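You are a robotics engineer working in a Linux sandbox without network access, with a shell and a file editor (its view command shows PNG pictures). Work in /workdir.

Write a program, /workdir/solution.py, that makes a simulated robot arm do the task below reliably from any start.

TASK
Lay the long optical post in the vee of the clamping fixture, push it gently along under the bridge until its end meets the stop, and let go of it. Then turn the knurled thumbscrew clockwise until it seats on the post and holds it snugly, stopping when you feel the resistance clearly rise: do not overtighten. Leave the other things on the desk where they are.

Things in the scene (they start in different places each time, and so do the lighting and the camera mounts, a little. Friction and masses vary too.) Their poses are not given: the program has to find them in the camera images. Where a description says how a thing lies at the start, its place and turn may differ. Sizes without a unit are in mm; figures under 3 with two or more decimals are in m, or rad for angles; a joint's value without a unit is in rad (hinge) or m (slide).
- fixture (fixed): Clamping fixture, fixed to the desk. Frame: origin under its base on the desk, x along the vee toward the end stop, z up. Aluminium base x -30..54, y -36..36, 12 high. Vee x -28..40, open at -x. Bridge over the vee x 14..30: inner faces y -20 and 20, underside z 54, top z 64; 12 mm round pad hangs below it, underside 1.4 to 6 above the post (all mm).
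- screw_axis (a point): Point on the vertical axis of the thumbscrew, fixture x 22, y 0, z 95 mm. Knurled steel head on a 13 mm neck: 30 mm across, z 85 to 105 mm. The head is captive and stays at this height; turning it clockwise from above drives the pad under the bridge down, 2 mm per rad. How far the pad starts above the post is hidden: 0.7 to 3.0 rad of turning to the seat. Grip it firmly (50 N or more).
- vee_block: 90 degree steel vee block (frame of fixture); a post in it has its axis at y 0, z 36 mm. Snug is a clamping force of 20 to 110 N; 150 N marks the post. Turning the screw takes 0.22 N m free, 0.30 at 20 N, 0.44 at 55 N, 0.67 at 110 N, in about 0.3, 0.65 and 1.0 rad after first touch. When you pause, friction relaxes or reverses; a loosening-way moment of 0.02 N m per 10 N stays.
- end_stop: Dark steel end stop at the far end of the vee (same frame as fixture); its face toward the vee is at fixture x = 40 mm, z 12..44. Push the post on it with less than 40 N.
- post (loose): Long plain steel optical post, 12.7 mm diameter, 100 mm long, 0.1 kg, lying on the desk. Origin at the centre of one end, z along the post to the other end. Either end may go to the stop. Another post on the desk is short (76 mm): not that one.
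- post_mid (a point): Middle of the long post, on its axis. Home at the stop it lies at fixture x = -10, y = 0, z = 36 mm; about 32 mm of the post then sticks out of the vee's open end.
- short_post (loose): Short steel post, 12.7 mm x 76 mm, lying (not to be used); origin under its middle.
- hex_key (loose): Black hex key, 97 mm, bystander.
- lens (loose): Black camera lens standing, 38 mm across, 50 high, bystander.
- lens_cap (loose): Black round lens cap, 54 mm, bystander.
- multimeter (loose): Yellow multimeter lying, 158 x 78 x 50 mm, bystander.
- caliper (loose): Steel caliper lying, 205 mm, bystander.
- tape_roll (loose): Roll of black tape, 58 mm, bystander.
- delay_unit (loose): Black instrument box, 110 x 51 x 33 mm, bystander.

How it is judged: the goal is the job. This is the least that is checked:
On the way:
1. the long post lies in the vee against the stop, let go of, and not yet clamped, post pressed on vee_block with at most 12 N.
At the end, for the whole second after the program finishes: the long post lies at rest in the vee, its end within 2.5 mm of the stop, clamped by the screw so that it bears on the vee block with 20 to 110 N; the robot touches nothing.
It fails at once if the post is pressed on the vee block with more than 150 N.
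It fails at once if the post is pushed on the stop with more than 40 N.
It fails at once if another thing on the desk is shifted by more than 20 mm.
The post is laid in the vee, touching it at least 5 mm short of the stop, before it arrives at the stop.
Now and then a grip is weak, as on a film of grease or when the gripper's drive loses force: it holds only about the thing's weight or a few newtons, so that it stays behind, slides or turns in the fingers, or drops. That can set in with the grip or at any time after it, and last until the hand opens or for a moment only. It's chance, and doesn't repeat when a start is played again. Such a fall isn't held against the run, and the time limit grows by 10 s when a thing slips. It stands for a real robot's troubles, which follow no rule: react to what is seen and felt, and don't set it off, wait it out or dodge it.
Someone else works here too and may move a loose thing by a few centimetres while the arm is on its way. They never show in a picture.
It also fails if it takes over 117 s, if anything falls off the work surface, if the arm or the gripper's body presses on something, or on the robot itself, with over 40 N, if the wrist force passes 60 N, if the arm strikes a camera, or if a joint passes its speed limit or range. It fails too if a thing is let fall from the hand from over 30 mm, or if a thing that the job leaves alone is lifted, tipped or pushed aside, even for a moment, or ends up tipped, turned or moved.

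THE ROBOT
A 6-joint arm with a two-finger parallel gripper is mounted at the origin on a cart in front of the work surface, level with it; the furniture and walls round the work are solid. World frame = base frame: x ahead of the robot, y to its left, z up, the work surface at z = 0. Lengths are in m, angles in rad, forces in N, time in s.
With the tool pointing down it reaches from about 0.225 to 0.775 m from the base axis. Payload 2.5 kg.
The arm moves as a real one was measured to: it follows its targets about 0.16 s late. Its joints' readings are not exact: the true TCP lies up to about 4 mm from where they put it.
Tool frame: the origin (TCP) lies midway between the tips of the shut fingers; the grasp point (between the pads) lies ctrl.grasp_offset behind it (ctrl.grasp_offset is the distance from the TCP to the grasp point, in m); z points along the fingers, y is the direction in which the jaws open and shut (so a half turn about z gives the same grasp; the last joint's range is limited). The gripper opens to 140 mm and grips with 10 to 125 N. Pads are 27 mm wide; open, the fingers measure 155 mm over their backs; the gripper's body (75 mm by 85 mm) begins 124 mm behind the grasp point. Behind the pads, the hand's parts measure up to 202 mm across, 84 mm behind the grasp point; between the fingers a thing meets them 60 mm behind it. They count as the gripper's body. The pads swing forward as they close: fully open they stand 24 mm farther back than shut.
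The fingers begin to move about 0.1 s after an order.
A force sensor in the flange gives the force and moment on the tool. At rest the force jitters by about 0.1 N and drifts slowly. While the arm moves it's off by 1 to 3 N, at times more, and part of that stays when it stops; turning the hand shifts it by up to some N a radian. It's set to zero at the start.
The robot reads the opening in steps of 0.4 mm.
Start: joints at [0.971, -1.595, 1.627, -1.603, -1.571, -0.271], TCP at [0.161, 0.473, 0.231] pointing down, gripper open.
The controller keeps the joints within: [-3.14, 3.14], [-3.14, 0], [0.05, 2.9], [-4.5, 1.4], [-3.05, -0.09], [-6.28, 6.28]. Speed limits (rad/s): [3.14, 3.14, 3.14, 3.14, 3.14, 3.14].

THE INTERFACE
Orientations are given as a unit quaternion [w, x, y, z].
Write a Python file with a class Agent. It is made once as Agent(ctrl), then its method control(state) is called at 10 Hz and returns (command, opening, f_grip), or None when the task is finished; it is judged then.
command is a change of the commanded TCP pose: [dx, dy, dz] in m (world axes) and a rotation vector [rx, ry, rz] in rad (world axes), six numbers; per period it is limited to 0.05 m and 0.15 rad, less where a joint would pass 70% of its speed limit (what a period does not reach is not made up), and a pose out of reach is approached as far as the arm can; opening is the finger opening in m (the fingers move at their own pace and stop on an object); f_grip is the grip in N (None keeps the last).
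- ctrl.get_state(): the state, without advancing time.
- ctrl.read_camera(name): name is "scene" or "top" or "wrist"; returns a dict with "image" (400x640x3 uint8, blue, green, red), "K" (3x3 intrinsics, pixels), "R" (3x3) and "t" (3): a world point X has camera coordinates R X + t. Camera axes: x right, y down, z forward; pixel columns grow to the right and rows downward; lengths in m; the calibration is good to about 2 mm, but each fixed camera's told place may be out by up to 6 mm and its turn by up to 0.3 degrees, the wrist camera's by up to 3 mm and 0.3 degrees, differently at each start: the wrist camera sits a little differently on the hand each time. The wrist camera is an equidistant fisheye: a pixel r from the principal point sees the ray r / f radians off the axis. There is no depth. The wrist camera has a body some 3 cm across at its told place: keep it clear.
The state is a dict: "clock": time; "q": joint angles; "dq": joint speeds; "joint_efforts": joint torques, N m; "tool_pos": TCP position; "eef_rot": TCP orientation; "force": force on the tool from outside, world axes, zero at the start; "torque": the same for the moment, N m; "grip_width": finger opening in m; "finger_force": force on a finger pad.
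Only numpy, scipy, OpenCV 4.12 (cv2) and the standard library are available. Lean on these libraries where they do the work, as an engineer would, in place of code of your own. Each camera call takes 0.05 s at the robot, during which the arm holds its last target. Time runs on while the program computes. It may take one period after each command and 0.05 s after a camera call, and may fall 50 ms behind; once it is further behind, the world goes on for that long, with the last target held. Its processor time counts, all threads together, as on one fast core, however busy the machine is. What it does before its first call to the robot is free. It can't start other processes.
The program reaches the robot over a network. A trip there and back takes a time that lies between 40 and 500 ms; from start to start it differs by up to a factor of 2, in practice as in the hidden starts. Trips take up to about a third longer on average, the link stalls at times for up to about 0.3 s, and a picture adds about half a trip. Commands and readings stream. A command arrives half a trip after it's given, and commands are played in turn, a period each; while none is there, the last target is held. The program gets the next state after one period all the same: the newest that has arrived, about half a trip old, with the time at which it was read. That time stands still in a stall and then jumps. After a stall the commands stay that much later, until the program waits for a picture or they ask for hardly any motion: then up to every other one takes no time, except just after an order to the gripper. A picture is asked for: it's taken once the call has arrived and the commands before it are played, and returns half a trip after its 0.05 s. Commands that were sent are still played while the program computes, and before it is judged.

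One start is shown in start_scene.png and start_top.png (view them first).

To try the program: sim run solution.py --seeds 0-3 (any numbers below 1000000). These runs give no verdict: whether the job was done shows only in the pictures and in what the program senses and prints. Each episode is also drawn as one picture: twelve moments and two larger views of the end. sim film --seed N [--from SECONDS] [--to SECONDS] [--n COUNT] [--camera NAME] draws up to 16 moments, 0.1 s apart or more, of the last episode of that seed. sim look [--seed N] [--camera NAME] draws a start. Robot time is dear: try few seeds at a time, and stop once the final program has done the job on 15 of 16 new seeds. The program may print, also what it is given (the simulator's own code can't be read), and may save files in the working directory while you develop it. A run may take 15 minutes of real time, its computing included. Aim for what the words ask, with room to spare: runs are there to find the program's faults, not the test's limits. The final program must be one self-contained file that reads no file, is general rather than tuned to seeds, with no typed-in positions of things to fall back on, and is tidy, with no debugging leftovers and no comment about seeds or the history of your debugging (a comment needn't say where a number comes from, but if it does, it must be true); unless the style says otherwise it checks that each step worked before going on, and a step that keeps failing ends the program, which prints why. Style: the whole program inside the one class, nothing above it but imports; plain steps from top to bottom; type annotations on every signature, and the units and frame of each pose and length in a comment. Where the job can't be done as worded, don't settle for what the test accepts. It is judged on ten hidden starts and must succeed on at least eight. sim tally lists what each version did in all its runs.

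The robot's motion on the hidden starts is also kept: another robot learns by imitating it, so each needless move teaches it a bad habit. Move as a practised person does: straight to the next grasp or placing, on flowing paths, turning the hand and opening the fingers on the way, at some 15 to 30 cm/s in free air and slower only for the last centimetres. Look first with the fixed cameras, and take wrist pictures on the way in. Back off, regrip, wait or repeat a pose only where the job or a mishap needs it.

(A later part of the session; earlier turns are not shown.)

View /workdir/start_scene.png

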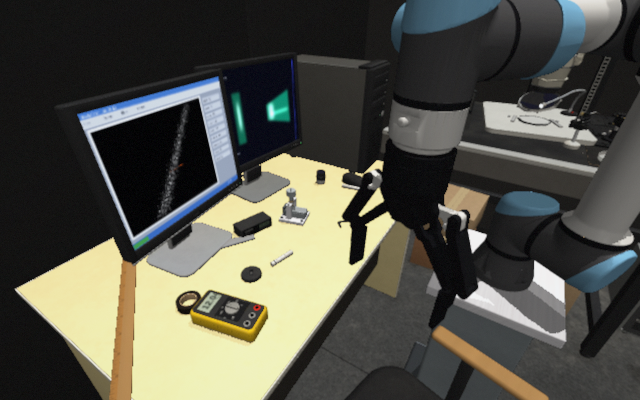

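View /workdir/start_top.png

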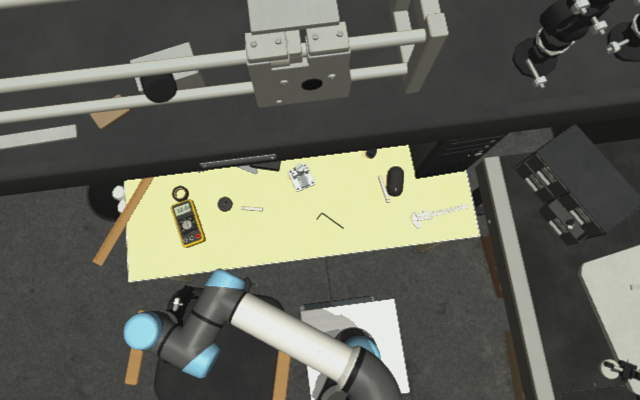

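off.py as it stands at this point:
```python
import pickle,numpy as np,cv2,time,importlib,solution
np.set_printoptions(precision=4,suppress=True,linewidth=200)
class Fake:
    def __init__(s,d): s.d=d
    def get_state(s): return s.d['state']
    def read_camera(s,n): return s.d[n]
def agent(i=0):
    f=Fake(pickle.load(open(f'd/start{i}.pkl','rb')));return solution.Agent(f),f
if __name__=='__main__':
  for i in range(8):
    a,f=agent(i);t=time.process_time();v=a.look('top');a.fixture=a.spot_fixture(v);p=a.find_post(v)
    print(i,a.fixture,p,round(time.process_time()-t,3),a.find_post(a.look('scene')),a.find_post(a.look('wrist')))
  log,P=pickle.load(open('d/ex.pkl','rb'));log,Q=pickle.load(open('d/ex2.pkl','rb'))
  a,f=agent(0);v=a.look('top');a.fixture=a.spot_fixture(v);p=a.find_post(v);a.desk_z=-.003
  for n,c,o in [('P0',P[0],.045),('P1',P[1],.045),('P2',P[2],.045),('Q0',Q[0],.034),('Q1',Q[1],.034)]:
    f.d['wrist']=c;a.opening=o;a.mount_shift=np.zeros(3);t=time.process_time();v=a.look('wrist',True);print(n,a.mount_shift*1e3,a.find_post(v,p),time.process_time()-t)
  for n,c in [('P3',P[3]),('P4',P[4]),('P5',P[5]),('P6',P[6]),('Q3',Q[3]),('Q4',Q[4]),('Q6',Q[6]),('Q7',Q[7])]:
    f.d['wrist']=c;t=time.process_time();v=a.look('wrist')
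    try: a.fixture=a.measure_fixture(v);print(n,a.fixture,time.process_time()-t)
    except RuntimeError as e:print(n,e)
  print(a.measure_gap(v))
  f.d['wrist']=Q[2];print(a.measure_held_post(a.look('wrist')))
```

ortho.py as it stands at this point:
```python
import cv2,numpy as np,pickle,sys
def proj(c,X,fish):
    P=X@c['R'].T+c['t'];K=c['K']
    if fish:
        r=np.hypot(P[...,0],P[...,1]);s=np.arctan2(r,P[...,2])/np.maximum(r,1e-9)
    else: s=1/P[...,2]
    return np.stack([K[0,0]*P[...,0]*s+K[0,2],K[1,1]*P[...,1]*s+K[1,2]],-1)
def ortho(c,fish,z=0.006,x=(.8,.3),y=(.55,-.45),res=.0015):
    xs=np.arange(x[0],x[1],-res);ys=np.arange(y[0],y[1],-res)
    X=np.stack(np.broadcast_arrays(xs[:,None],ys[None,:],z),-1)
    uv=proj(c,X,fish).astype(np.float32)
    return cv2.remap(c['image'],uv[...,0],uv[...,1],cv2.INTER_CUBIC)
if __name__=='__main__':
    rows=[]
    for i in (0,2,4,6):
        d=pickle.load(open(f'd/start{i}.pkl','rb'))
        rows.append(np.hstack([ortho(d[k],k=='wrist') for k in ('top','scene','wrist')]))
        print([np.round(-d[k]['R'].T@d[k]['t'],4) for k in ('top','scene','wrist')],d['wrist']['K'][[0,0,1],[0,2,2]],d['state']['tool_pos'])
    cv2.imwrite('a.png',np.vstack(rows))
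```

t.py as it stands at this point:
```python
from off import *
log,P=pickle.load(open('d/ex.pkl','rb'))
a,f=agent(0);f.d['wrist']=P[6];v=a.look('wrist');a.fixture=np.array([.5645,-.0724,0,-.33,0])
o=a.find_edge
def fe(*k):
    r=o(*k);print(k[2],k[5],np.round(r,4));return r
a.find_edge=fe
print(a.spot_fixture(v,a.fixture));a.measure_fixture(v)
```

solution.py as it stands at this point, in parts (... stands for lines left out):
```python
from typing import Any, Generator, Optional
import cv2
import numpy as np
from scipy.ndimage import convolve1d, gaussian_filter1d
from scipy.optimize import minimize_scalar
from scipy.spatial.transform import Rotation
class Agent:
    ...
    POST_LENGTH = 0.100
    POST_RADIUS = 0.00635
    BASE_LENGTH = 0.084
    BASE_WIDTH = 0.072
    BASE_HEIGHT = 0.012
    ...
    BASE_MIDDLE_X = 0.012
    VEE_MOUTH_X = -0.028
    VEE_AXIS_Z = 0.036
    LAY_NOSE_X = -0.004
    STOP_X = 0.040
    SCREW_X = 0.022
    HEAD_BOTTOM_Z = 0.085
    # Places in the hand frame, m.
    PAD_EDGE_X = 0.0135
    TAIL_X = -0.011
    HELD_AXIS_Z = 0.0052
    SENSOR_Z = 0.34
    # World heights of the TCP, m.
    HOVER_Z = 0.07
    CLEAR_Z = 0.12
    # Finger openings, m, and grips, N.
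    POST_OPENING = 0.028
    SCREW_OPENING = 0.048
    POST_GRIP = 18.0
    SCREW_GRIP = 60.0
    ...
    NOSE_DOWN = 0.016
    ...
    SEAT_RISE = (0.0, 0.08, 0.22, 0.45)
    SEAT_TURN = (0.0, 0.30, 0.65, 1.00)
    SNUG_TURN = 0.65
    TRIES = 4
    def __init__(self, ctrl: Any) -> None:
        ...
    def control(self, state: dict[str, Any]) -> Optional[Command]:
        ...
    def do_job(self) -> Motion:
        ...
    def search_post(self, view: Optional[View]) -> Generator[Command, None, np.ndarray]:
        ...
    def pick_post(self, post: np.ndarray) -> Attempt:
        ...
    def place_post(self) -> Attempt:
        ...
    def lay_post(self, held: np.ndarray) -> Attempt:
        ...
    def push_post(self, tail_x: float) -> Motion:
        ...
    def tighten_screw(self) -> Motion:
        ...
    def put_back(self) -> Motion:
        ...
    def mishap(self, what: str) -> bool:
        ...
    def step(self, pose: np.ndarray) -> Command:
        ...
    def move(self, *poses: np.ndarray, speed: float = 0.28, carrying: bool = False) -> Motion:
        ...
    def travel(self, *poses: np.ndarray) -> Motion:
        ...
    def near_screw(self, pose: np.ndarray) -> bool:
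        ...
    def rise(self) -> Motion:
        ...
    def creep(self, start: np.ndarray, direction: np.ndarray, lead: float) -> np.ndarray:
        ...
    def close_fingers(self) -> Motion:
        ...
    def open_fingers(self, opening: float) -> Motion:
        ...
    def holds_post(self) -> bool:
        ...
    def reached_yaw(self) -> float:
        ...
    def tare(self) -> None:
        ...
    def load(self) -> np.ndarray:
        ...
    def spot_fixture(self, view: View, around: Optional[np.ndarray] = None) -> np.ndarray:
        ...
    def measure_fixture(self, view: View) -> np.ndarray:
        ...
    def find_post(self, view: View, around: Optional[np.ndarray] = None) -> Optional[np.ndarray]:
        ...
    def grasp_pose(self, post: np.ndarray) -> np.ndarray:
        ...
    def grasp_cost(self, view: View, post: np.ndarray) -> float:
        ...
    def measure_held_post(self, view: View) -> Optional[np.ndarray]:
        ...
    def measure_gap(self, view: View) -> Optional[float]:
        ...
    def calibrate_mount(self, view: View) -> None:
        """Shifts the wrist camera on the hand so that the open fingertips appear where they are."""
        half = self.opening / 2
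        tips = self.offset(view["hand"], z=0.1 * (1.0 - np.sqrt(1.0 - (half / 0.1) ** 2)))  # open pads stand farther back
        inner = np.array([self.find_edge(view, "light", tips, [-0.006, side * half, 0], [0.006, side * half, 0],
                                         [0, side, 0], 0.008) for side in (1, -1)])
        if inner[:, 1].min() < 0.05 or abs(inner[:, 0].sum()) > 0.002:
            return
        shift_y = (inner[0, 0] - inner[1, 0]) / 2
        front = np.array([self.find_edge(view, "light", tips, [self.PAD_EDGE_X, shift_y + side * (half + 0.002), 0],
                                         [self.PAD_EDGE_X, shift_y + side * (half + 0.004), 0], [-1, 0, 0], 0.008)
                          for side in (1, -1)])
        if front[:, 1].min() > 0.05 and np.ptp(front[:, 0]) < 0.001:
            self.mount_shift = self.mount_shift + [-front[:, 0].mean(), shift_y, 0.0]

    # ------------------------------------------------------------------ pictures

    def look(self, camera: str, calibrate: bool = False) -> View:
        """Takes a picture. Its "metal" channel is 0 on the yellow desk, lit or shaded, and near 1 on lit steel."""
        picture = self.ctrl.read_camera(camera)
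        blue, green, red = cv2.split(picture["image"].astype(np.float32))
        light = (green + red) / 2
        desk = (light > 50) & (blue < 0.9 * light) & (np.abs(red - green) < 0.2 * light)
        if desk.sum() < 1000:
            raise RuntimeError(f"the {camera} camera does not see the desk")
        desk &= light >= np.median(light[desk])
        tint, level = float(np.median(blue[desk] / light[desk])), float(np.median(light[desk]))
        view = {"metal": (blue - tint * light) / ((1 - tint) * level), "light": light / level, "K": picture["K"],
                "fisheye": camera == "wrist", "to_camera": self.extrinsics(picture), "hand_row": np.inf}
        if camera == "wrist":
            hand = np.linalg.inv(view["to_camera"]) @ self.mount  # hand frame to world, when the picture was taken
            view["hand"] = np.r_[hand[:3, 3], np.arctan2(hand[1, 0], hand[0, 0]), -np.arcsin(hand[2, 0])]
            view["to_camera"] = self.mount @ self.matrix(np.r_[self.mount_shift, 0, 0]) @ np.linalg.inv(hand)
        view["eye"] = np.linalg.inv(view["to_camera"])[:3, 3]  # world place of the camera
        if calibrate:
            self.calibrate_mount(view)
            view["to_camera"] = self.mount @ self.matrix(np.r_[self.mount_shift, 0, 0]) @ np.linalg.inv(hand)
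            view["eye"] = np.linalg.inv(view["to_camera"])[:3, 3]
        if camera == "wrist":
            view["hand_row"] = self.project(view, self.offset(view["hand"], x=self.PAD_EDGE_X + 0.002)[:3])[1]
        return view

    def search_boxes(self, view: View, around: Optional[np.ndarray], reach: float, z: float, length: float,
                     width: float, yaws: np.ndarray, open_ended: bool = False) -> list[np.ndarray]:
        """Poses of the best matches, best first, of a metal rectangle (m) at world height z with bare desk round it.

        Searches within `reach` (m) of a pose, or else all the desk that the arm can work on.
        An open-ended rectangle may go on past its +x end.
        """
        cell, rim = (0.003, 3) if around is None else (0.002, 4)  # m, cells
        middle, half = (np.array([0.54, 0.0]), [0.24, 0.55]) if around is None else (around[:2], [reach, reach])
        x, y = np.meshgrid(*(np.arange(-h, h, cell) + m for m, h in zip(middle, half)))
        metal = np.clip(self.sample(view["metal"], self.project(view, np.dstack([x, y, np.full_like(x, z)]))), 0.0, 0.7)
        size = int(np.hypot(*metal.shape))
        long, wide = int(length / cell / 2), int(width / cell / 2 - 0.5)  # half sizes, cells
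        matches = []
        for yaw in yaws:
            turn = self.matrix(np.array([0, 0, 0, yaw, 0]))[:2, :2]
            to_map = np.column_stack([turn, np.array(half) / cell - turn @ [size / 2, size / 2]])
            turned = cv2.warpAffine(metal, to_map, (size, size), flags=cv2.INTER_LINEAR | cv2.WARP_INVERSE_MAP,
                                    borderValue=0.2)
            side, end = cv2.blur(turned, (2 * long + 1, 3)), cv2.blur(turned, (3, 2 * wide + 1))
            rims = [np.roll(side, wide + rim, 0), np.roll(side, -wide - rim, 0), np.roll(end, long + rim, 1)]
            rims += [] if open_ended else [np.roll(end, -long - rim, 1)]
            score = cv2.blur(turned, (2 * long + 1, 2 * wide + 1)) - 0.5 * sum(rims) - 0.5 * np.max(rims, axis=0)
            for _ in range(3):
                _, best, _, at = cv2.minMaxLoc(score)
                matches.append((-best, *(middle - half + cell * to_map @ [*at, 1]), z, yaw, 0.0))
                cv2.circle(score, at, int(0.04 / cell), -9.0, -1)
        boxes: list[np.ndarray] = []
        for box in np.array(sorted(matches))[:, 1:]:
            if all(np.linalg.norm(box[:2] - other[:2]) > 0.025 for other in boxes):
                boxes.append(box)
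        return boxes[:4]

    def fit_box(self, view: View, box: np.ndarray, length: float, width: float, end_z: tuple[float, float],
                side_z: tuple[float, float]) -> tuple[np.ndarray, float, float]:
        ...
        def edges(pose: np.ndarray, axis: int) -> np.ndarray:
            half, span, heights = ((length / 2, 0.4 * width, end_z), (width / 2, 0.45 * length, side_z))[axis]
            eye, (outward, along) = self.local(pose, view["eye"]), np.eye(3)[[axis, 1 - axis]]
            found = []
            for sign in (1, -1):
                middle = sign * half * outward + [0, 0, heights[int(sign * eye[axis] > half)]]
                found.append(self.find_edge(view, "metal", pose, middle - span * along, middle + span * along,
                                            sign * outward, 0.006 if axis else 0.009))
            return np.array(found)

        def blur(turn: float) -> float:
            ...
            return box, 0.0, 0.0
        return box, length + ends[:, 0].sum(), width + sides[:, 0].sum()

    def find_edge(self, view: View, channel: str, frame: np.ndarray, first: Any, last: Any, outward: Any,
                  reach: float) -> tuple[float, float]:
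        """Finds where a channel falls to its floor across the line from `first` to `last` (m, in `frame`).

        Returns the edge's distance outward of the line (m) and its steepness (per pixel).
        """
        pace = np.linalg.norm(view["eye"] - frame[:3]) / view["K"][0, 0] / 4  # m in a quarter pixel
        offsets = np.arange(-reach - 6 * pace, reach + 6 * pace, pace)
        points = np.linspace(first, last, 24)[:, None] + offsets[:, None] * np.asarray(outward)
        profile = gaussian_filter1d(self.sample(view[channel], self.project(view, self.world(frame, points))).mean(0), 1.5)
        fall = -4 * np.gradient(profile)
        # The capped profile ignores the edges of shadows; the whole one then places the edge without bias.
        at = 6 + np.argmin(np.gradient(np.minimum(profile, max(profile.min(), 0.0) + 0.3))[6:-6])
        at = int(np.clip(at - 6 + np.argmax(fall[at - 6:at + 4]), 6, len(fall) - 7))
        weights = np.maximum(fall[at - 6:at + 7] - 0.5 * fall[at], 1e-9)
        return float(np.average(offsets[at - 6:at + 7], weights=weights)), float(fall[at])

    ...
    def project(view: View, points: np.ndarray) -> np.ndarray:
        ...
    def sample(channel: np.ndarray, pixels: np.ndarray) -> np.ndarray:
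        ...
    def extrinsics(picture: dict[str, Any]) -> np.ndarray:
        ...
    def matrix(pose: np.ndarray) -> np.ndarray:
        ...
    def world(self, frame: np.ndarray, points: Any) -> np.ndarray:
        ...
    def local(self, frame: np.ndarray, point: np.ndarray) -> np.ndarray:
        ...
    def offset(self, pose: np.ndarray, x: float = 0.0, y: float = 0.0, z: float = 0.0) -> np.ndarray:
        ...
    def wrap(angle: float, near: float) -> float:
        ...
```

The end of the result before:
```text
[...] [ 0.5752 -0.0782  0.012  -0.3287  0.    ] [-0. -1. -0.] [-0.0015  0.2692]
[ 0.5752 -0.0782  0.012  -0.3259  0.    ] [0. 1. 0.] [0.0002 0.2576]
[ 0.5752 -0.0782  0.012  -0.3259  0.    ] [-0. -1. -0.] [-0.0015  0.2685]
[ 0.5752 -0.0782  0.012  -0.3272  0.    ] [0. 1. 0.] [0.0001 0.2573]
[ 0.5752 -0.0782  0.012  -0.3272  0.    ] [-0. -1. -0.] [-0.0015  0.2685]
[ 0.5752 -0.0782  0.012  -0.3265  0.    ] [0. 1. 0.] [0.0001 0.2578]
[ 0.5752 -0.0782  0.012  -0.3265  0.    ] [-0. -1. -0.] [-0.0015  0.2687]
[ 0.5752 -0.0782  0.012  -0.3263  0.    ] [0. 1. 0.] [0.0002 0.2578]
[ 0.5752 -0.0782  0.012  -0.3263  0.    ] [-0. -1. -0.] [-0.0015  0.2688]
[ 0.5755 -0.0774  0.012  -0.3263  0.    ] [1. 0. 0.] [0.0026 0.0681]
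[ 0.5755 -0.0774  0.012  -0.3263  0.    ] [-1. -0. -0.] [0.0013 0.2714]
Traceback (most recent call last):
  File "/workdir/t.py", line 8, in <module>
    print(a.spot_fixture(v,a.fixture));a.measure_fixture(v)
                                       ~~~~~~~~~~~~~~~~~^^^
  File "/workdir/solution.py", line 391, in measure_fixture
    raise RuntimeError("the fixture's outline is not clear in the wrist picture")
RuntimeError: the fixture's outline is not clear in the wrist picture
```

```bash
cd /workdir; cat > t.py <<'E'
from off import *
from ortho import ortho
R=[]
for i in (1,2):
    a,f=agent(i);v=a.look('top');r=.00635
    for b in a.search_boxes(v,None,.13,r,.1,2*r,np.arange(0,np.pi,np.pi/30)):
        print(i,b,a.fit_box(v,b,.1,2*r,(r,-r/2),(0,0)))
    print(a.search_boxes(v,None,.07,.012,.044,.072,np.arange(-.8,.81,.08),True))
    c=dict(f.d['top']);c['image']=np.clip(v['metal']*200+30,0,255).astype(np.uint8);R.append(ortho(c,0,res=.001,y=(.55,-.55)))
cv2.imwrite('a.png',np.vstack(R))
E
python3 t.py
```

View /workdir/a.png

```text
1 [0.306  0.42   0.0063 1.5708 0.    ] (array([0.3092, 0.4166, 0.0063, 1.5687, 0.    ]), 0.0, 0.0)
1 [ 0.3758 -0.2639  0.0063  0.6283  0.    ] (array([ 0.3741, -0.2607,  0.0063,  0.5986,  0.    ]), 0.0, 0.0)
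1 [ 0.4065 -0.2373  0.0063  0.733   0.    ] (array([ 0.4098, -0.2318,  0.0063,  0.7858,  0.    ]), np.float64(0.09363694708169003), np.float64(0.020595188096124747))
1 [0.4757 0.1581 0.0063 0.2094 0.    ] (array([0.4784, 0.1596, 0.0063, 0.3075, 0.    ]), 0.0, 0.0)
[array([0.4786, 0.1282, 0.012 , 0.32  , 0.    ]), array([ 0.4642,  0.1502,  0.012 , -0.56  ,  0.    ]), array([ 0.6586, -0.1648,  0.012 ,  0.4   ,  0.    ]), array([ 0.4123, -0.2649,  0.012 ,  0.8   ,  0.    ])]
2 [0.4149 0.1659 0.0063 0.733  0.    ] (array([0.4131, 0.1644, 0.0063, 0.7293, 0.    ]), np.float64(0.10025546138588119), np.float64(0.012036459156126389))
2 [ 0.489  -0.174   0.0063  1.5708  0.    ] (array([ 0.4891, -0.1705,  0.0063,  1.6402,  0.    ]), 0.0, 0.0)
2 [0.4402 0.1849 0.0063 0.5236 0.    ] (array([0.4434, 0.1892, 0.0063, 0.6233, 0.    ]), 0.0, 0.0)
2 [ 0.487  -0.1401  0.0063  1.7802  0.    ] (array([ 0.4873, -0.149 ,  0.0063,  1.6855,  0.    ]), 0.0, 0.0)
[array([ 0.6992,  0.45  ,  0.012 , -0.64  ,  0.    ]), array([ 0.6539,  0.0617,  0.012 , -0.24  ,  0.    ]), array([ 0.3033,  0.4306,  0.012 , -0.64  ,  0.    ]), array([0.6444, 0.0357, 0.012 , 0.72  , 0.    ])]
```

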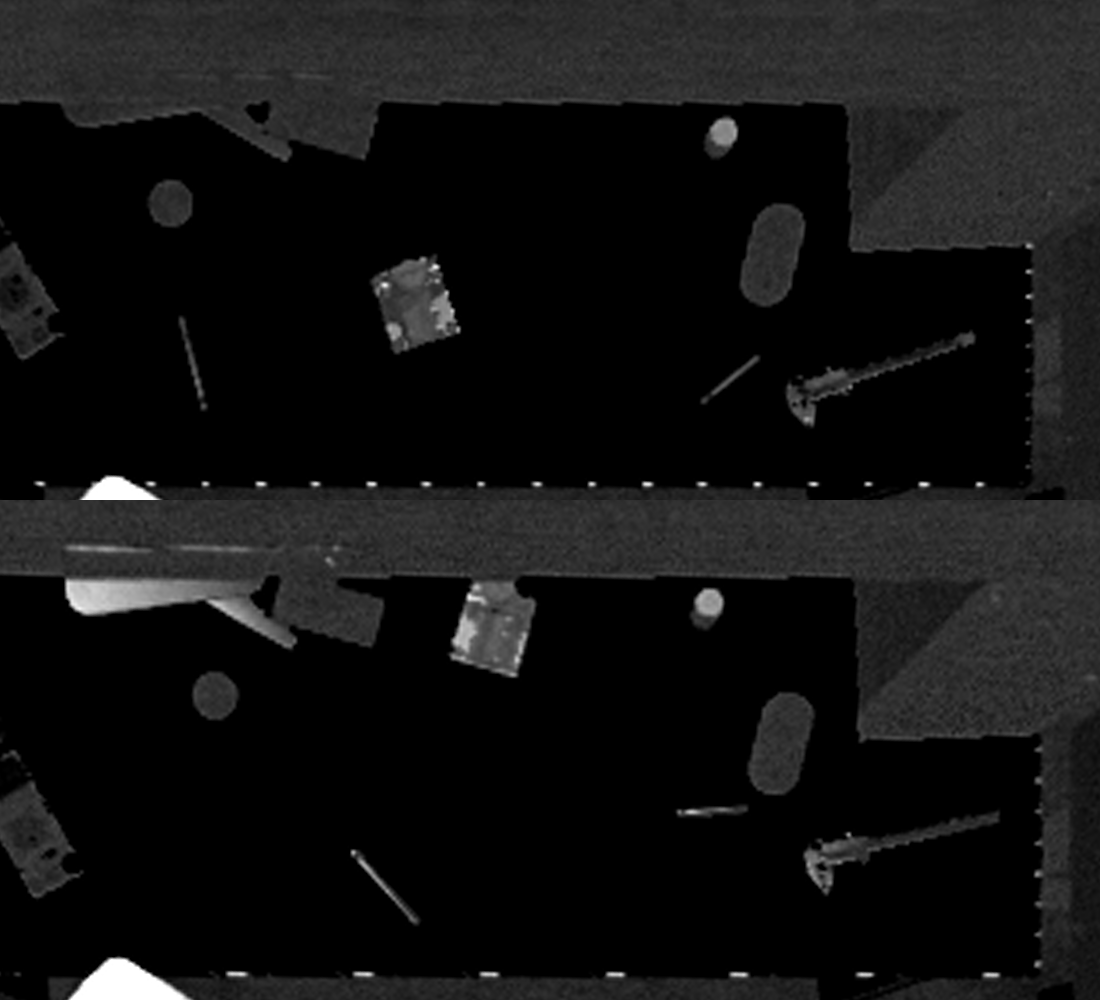

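```bash
cd /workdir; python3 - <<'E'
s=open('solution.py').read()
a=s.index("    def look(");b=s.index("    def search_boxes")
s=s[:a]+'''    def look(self, camera: str, calibrate: bool = False) -> View:
        """Takes a picture. Its "metal" channel is 0 on the yellow desk, lit or shaded, and near 1 on lit steel."""
        picture = self.ctrl.read_camera(camera)
        view = {"K": picture["K"], "fisheye": camera == "wrist", "hand_row": np.inf}
        self.place_camera(view, self.extrinsics(picture))

        blue, green, red = cv2.split(picture["image"].astype(np.float32))
        light = (green + red) / 2
        x, y = np.mgrid[-1:1:60j, -1:1:120j]
        spots = self.project(view, np.dstack([x, y, 0 * x]) * [*self.WORK_HALF, 0] + [*self.WORK_MIDDLE, 0])
        spot_blue, spot_light = self.sample(blue, spots), self.sample(light, spots)
        desk = (spot_light > 40) & (spot_blue < 0.9 * spot_light)
        if desk.sum() < 50:
            raise RuntimeError(f"the {camera} camera does not see the desk")
        tint, level = float(np.median(spot_blue[desk] / spot_light[desk])), float(np.percentile(spot_light[desk], 75))
        view["metal"] = (blue - tint * light) / (min(1 - tint, 0.43 * tint) * level)
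        view["light"] = light / level

        if camera == "wrist":
            hand = np.linalg.inv(view["to_camera"]) @ self.mount  # hand frame to world, when the picture was taken
            view["hand"] = np.r_[hand[:3, 3], np.arctan2(hand[1, 0], hand[0, 0]), -np.arcsin(hand[2, 0])]
            if calibrate:
                self.calibrate_mount(view)
            self.place_camera(view, self.mount @ self.matrix(np.r_[self.mount_shift, 0, 0]) @ np.linalg.inv(hand))
            view["hand_row"] = self.project(view, self.world(view["hand"], [self.PAD_EDGE_X + 0.002, 0, 0]))[1]
        return view

    @staticmethod
    def place_camera(view: View, to_camera: np.ndarray) -> None:
        """Sets a view's world-to-camera transform and the camera's world place (m)."""
        view["to_camera"], view["eye"] = to_camera, np.linalg.inv(to_camera)[:3, 3]

'''+s[b:]
s=s.replace("self.mount_shift = self.mount_shift + [-front[:, 0].mean(), shift_y, 0.0]","self.mount_shift = np.array([-front[:, 0].mean(), shift_y, 0.0])")
s=s.replace('''        middle, half = (np.array([0.54, 0.0]), [0.24, 0.55]) if around is None else (around[:2], [reach, reach])
''','''        middle, half = np.array([self.WORK_MIDDLE, self.WORK_HALF] if around is None else [around[:2], (reach, reach)])
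''').replace("np.array(half) / cell","half / cell")
s=s.replace('''    # World heights''','''    # The part of the desk within the arm's reach: middle and half sizes, world x and y, m.
    WORK_MIDDLE = (0.54, 0.0)
    WORK_HALF = (0.24, 0.55)
    # World heights''')
s=s.replace('''        profile = gaussian_filter1d(self.sample(view[channel], self.project(view, self.world(frame, points))).mean(0), 1.5)
''','''        strip = np.sort(self.sample(view[channel], self.project(view, self.world(frame, points))), axis=0)
        profile = gaussian_filter1d(strip[:round(share * len(strip))].mean(0), 1.5)
''').replace('''                  reach: float) -> tuple[float, float]:''','''                  reach: float, share: float = 1.0) -> tuple[float, float]:''')
s=s.replace('''        Returns the edge's distance''','''        Only the lowest `share` of the values along the line count, so that something may overhang the rest.
        Returns the edge's distance''')
s=s.replace("sign * outward, 0.006 if axis else 0.009))","sign * outward, reach, share))")
s=s.replace('''            half, span, heights = ((length / 2, 0.4 * width, end_z), (width / 2, 0.45 * length, side_z))[axis]
''','''            half, span, heights, reach, share = ((length / 2, 0.45 * width - 0.002, end_z, 0.009, 0.4),
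                                                 (width / 2, 0.45 * length, side_z, 0.006, 1.0))[axis]
''')
open('solution.py','w').write(s)
E
python3 off.py; for s in $(seq 50 109); do sim look --seed $s --camera top; done >> looks.txt; cat > t2.py <<'E'
from off import *
from ortho import proj
T=[cv2.imread(l.split()[1]) for l in open('looks.txt')];C=[]
for i,im in enumerate(T):
    a,f=agent(0);f.d['top']=c=dict(f.d['top'],image=im);v=a.look('top');a.fixture=a.spot_fixture(v);p=a.find_post(v)
    im=cv2.resize(im,None,fx=1.3,fy=1.3,interpolation=cv2.INTER_CUBIC)
    px=lambda fr,P:np.int32(proj(c,a.world(fr,P),0)*1.3+.65)
    cv2.polylines(im,[px(a.fixture,[[-.03,.036,.012],[.054,.036,.012],[.054,-.036,.012],[-.03,-.036,.012]])],False,(255,0,0),1)
    if p is not None:
        q=px(p,[[-.05,0,0],[.05,0,0]]);cv2.line(im,q[0],q[1],(0,0,255),1);cv2.circle(im,q[0],3,(0,140,0),-1)
    else: print('none',i+10)
    im=im[175:355,215:600].copy();cv2.putText(im,str(i+10),(5,20),0,.6,(0,0,255),2);C.append(im)
for k,n in ((0,'a'),(50,'b')):cv2.imwrite(n+'.png',np.vstack([np.hstack(C[i:i+5]) for i in range(k,k+50,5)]))
E
python3 t2.py
```

View /workdir/a.png

View /workdir/b.png

```text
0 [ 0.5676 -0.0755  0.     -0.32    0.    ] [0.5709 0.3424 0.0063 1.42   0.    ] 0.15 [0.5611 0.3409 0.0063 1.4223 0.    ] [0.5593 0.3487 0.0063 1.4474 0.    ]
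1 [0.4862 0.1307 0.     0.32   0.    ] [0.4373 0.3578 0.0063 0.2522 0.    ] 0.15 [0.4423 0.353  0.0063 0.2552 0.    ] [0.4356 0.354  0.0063 0.265  0.    ]
2 [ 0.6588  0.0605  0.     -0.24    0.    ] [0.4133 0.1654 0.0063 0.7373 0.    ] 0.137 [ 0.3991  0.1707  0.0063 -2.398   0.    ] None
3 [0.4484 0.0408 0.     0.08   0.    ] [0.4182 0.2746 0.0063 2.1957 0.    ] 0.112 [0.4202 0.2813 0.0063 2.1988 0.    ] [0.4153 0.2849 0.0063 2.1983 0.    ]
4 [ 0.649   0.0366  0.     -0.32    0.    ] [ 0.4971  0.1913  0.0063 -0.2719  0.    ] 0.115 [ 0.5049  0.1878  0.0063 -0.2709  0.    ] [ 0.5002  0.2001  0.0063 -0.2605  0.    ]
5 [0.5298 0.142  0.     0.32   0.    ] [0.4895 0.346  0.0063 0.0236 0.    ] 0.114 [0.496  0.3461 0.0063 0.0266 0.    ] [0.4867 0.3539 0.0063 0.0369 0.    ]
6 [ 0.4546  0.1241  0.     -0.4     0.    ] [0.5214 0.2272 0.0063 1.3395 0.    ] 0.142 [0.5269 0.2262 0.0063 1.333  0.    ] [0.5185 0.2333 0.0063 1.3493 0.    ]
7 [ 0.5319 -0.0289  0.     -0.24    0.    ] [0.5699 0.289  0.0063 0.2886 0.    ] 0.151 None [0.5627 0.2936 0.0063 0.2934 0.    ]
P0 [-1.1047 -0.5041  0.    ] [0.5638 0.3441 0.0063 1.4354 0.    ] 0.03221361999999983
P1 [-1.1154 -0.5083  0.    ] [0.5639 0.344  0.0063 1.4372 0.    ] 0.03086001000000005
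P2 [-1.1394 -0.5024  0.    ] [0.5639 0.344  0.0063 1.4361 0.    ] 0.03025098000000037
Q0 [0. 0. 0.] [0.5639 0.3438 0.0063 1.4342 0.    ] 0.030356069999999846
Q1 [-1.184  -0.7321  0.    ] [0.5637 0.3449 0.0063 1.4362 0.    ] 0.030860049999999806
P3 [ 0.5644 -0.0724 -0.006  -0.3311  0.    ] 0.011657710000000154
P4 [ 0.5638 -0.0723 -0.0066 -0.3295  0.    ] 0.01451247000000011
P5 [ 0.5638 -0.0723 -0.0057 -0.3247  0.    ] 0.013679060000000298
P6 [ 0.5638 -0.0723 -0.0058 -0.3235  0.    ] 0.013683030000000151
Q3 [ 0.5639 -0.0725 -0.0061 -0.3297  0.    ] 0.013186059999999777
Q4 [ 0.5636 -0.0725 -0.0057 -0.329   0.    ] 0.014007639999999988
Q6 [ 0.5627 -0.0728 -0.0045 -0.291   0.    ] 0.014395850000000099
Q7 [ 0.5636 -0.0723 -0.0048 -0.3272  0.    ] 0.01250782000000017
0.003818227119978872
[ 0.0398 -0.      0.0052 -0.0004  0.    ]
```

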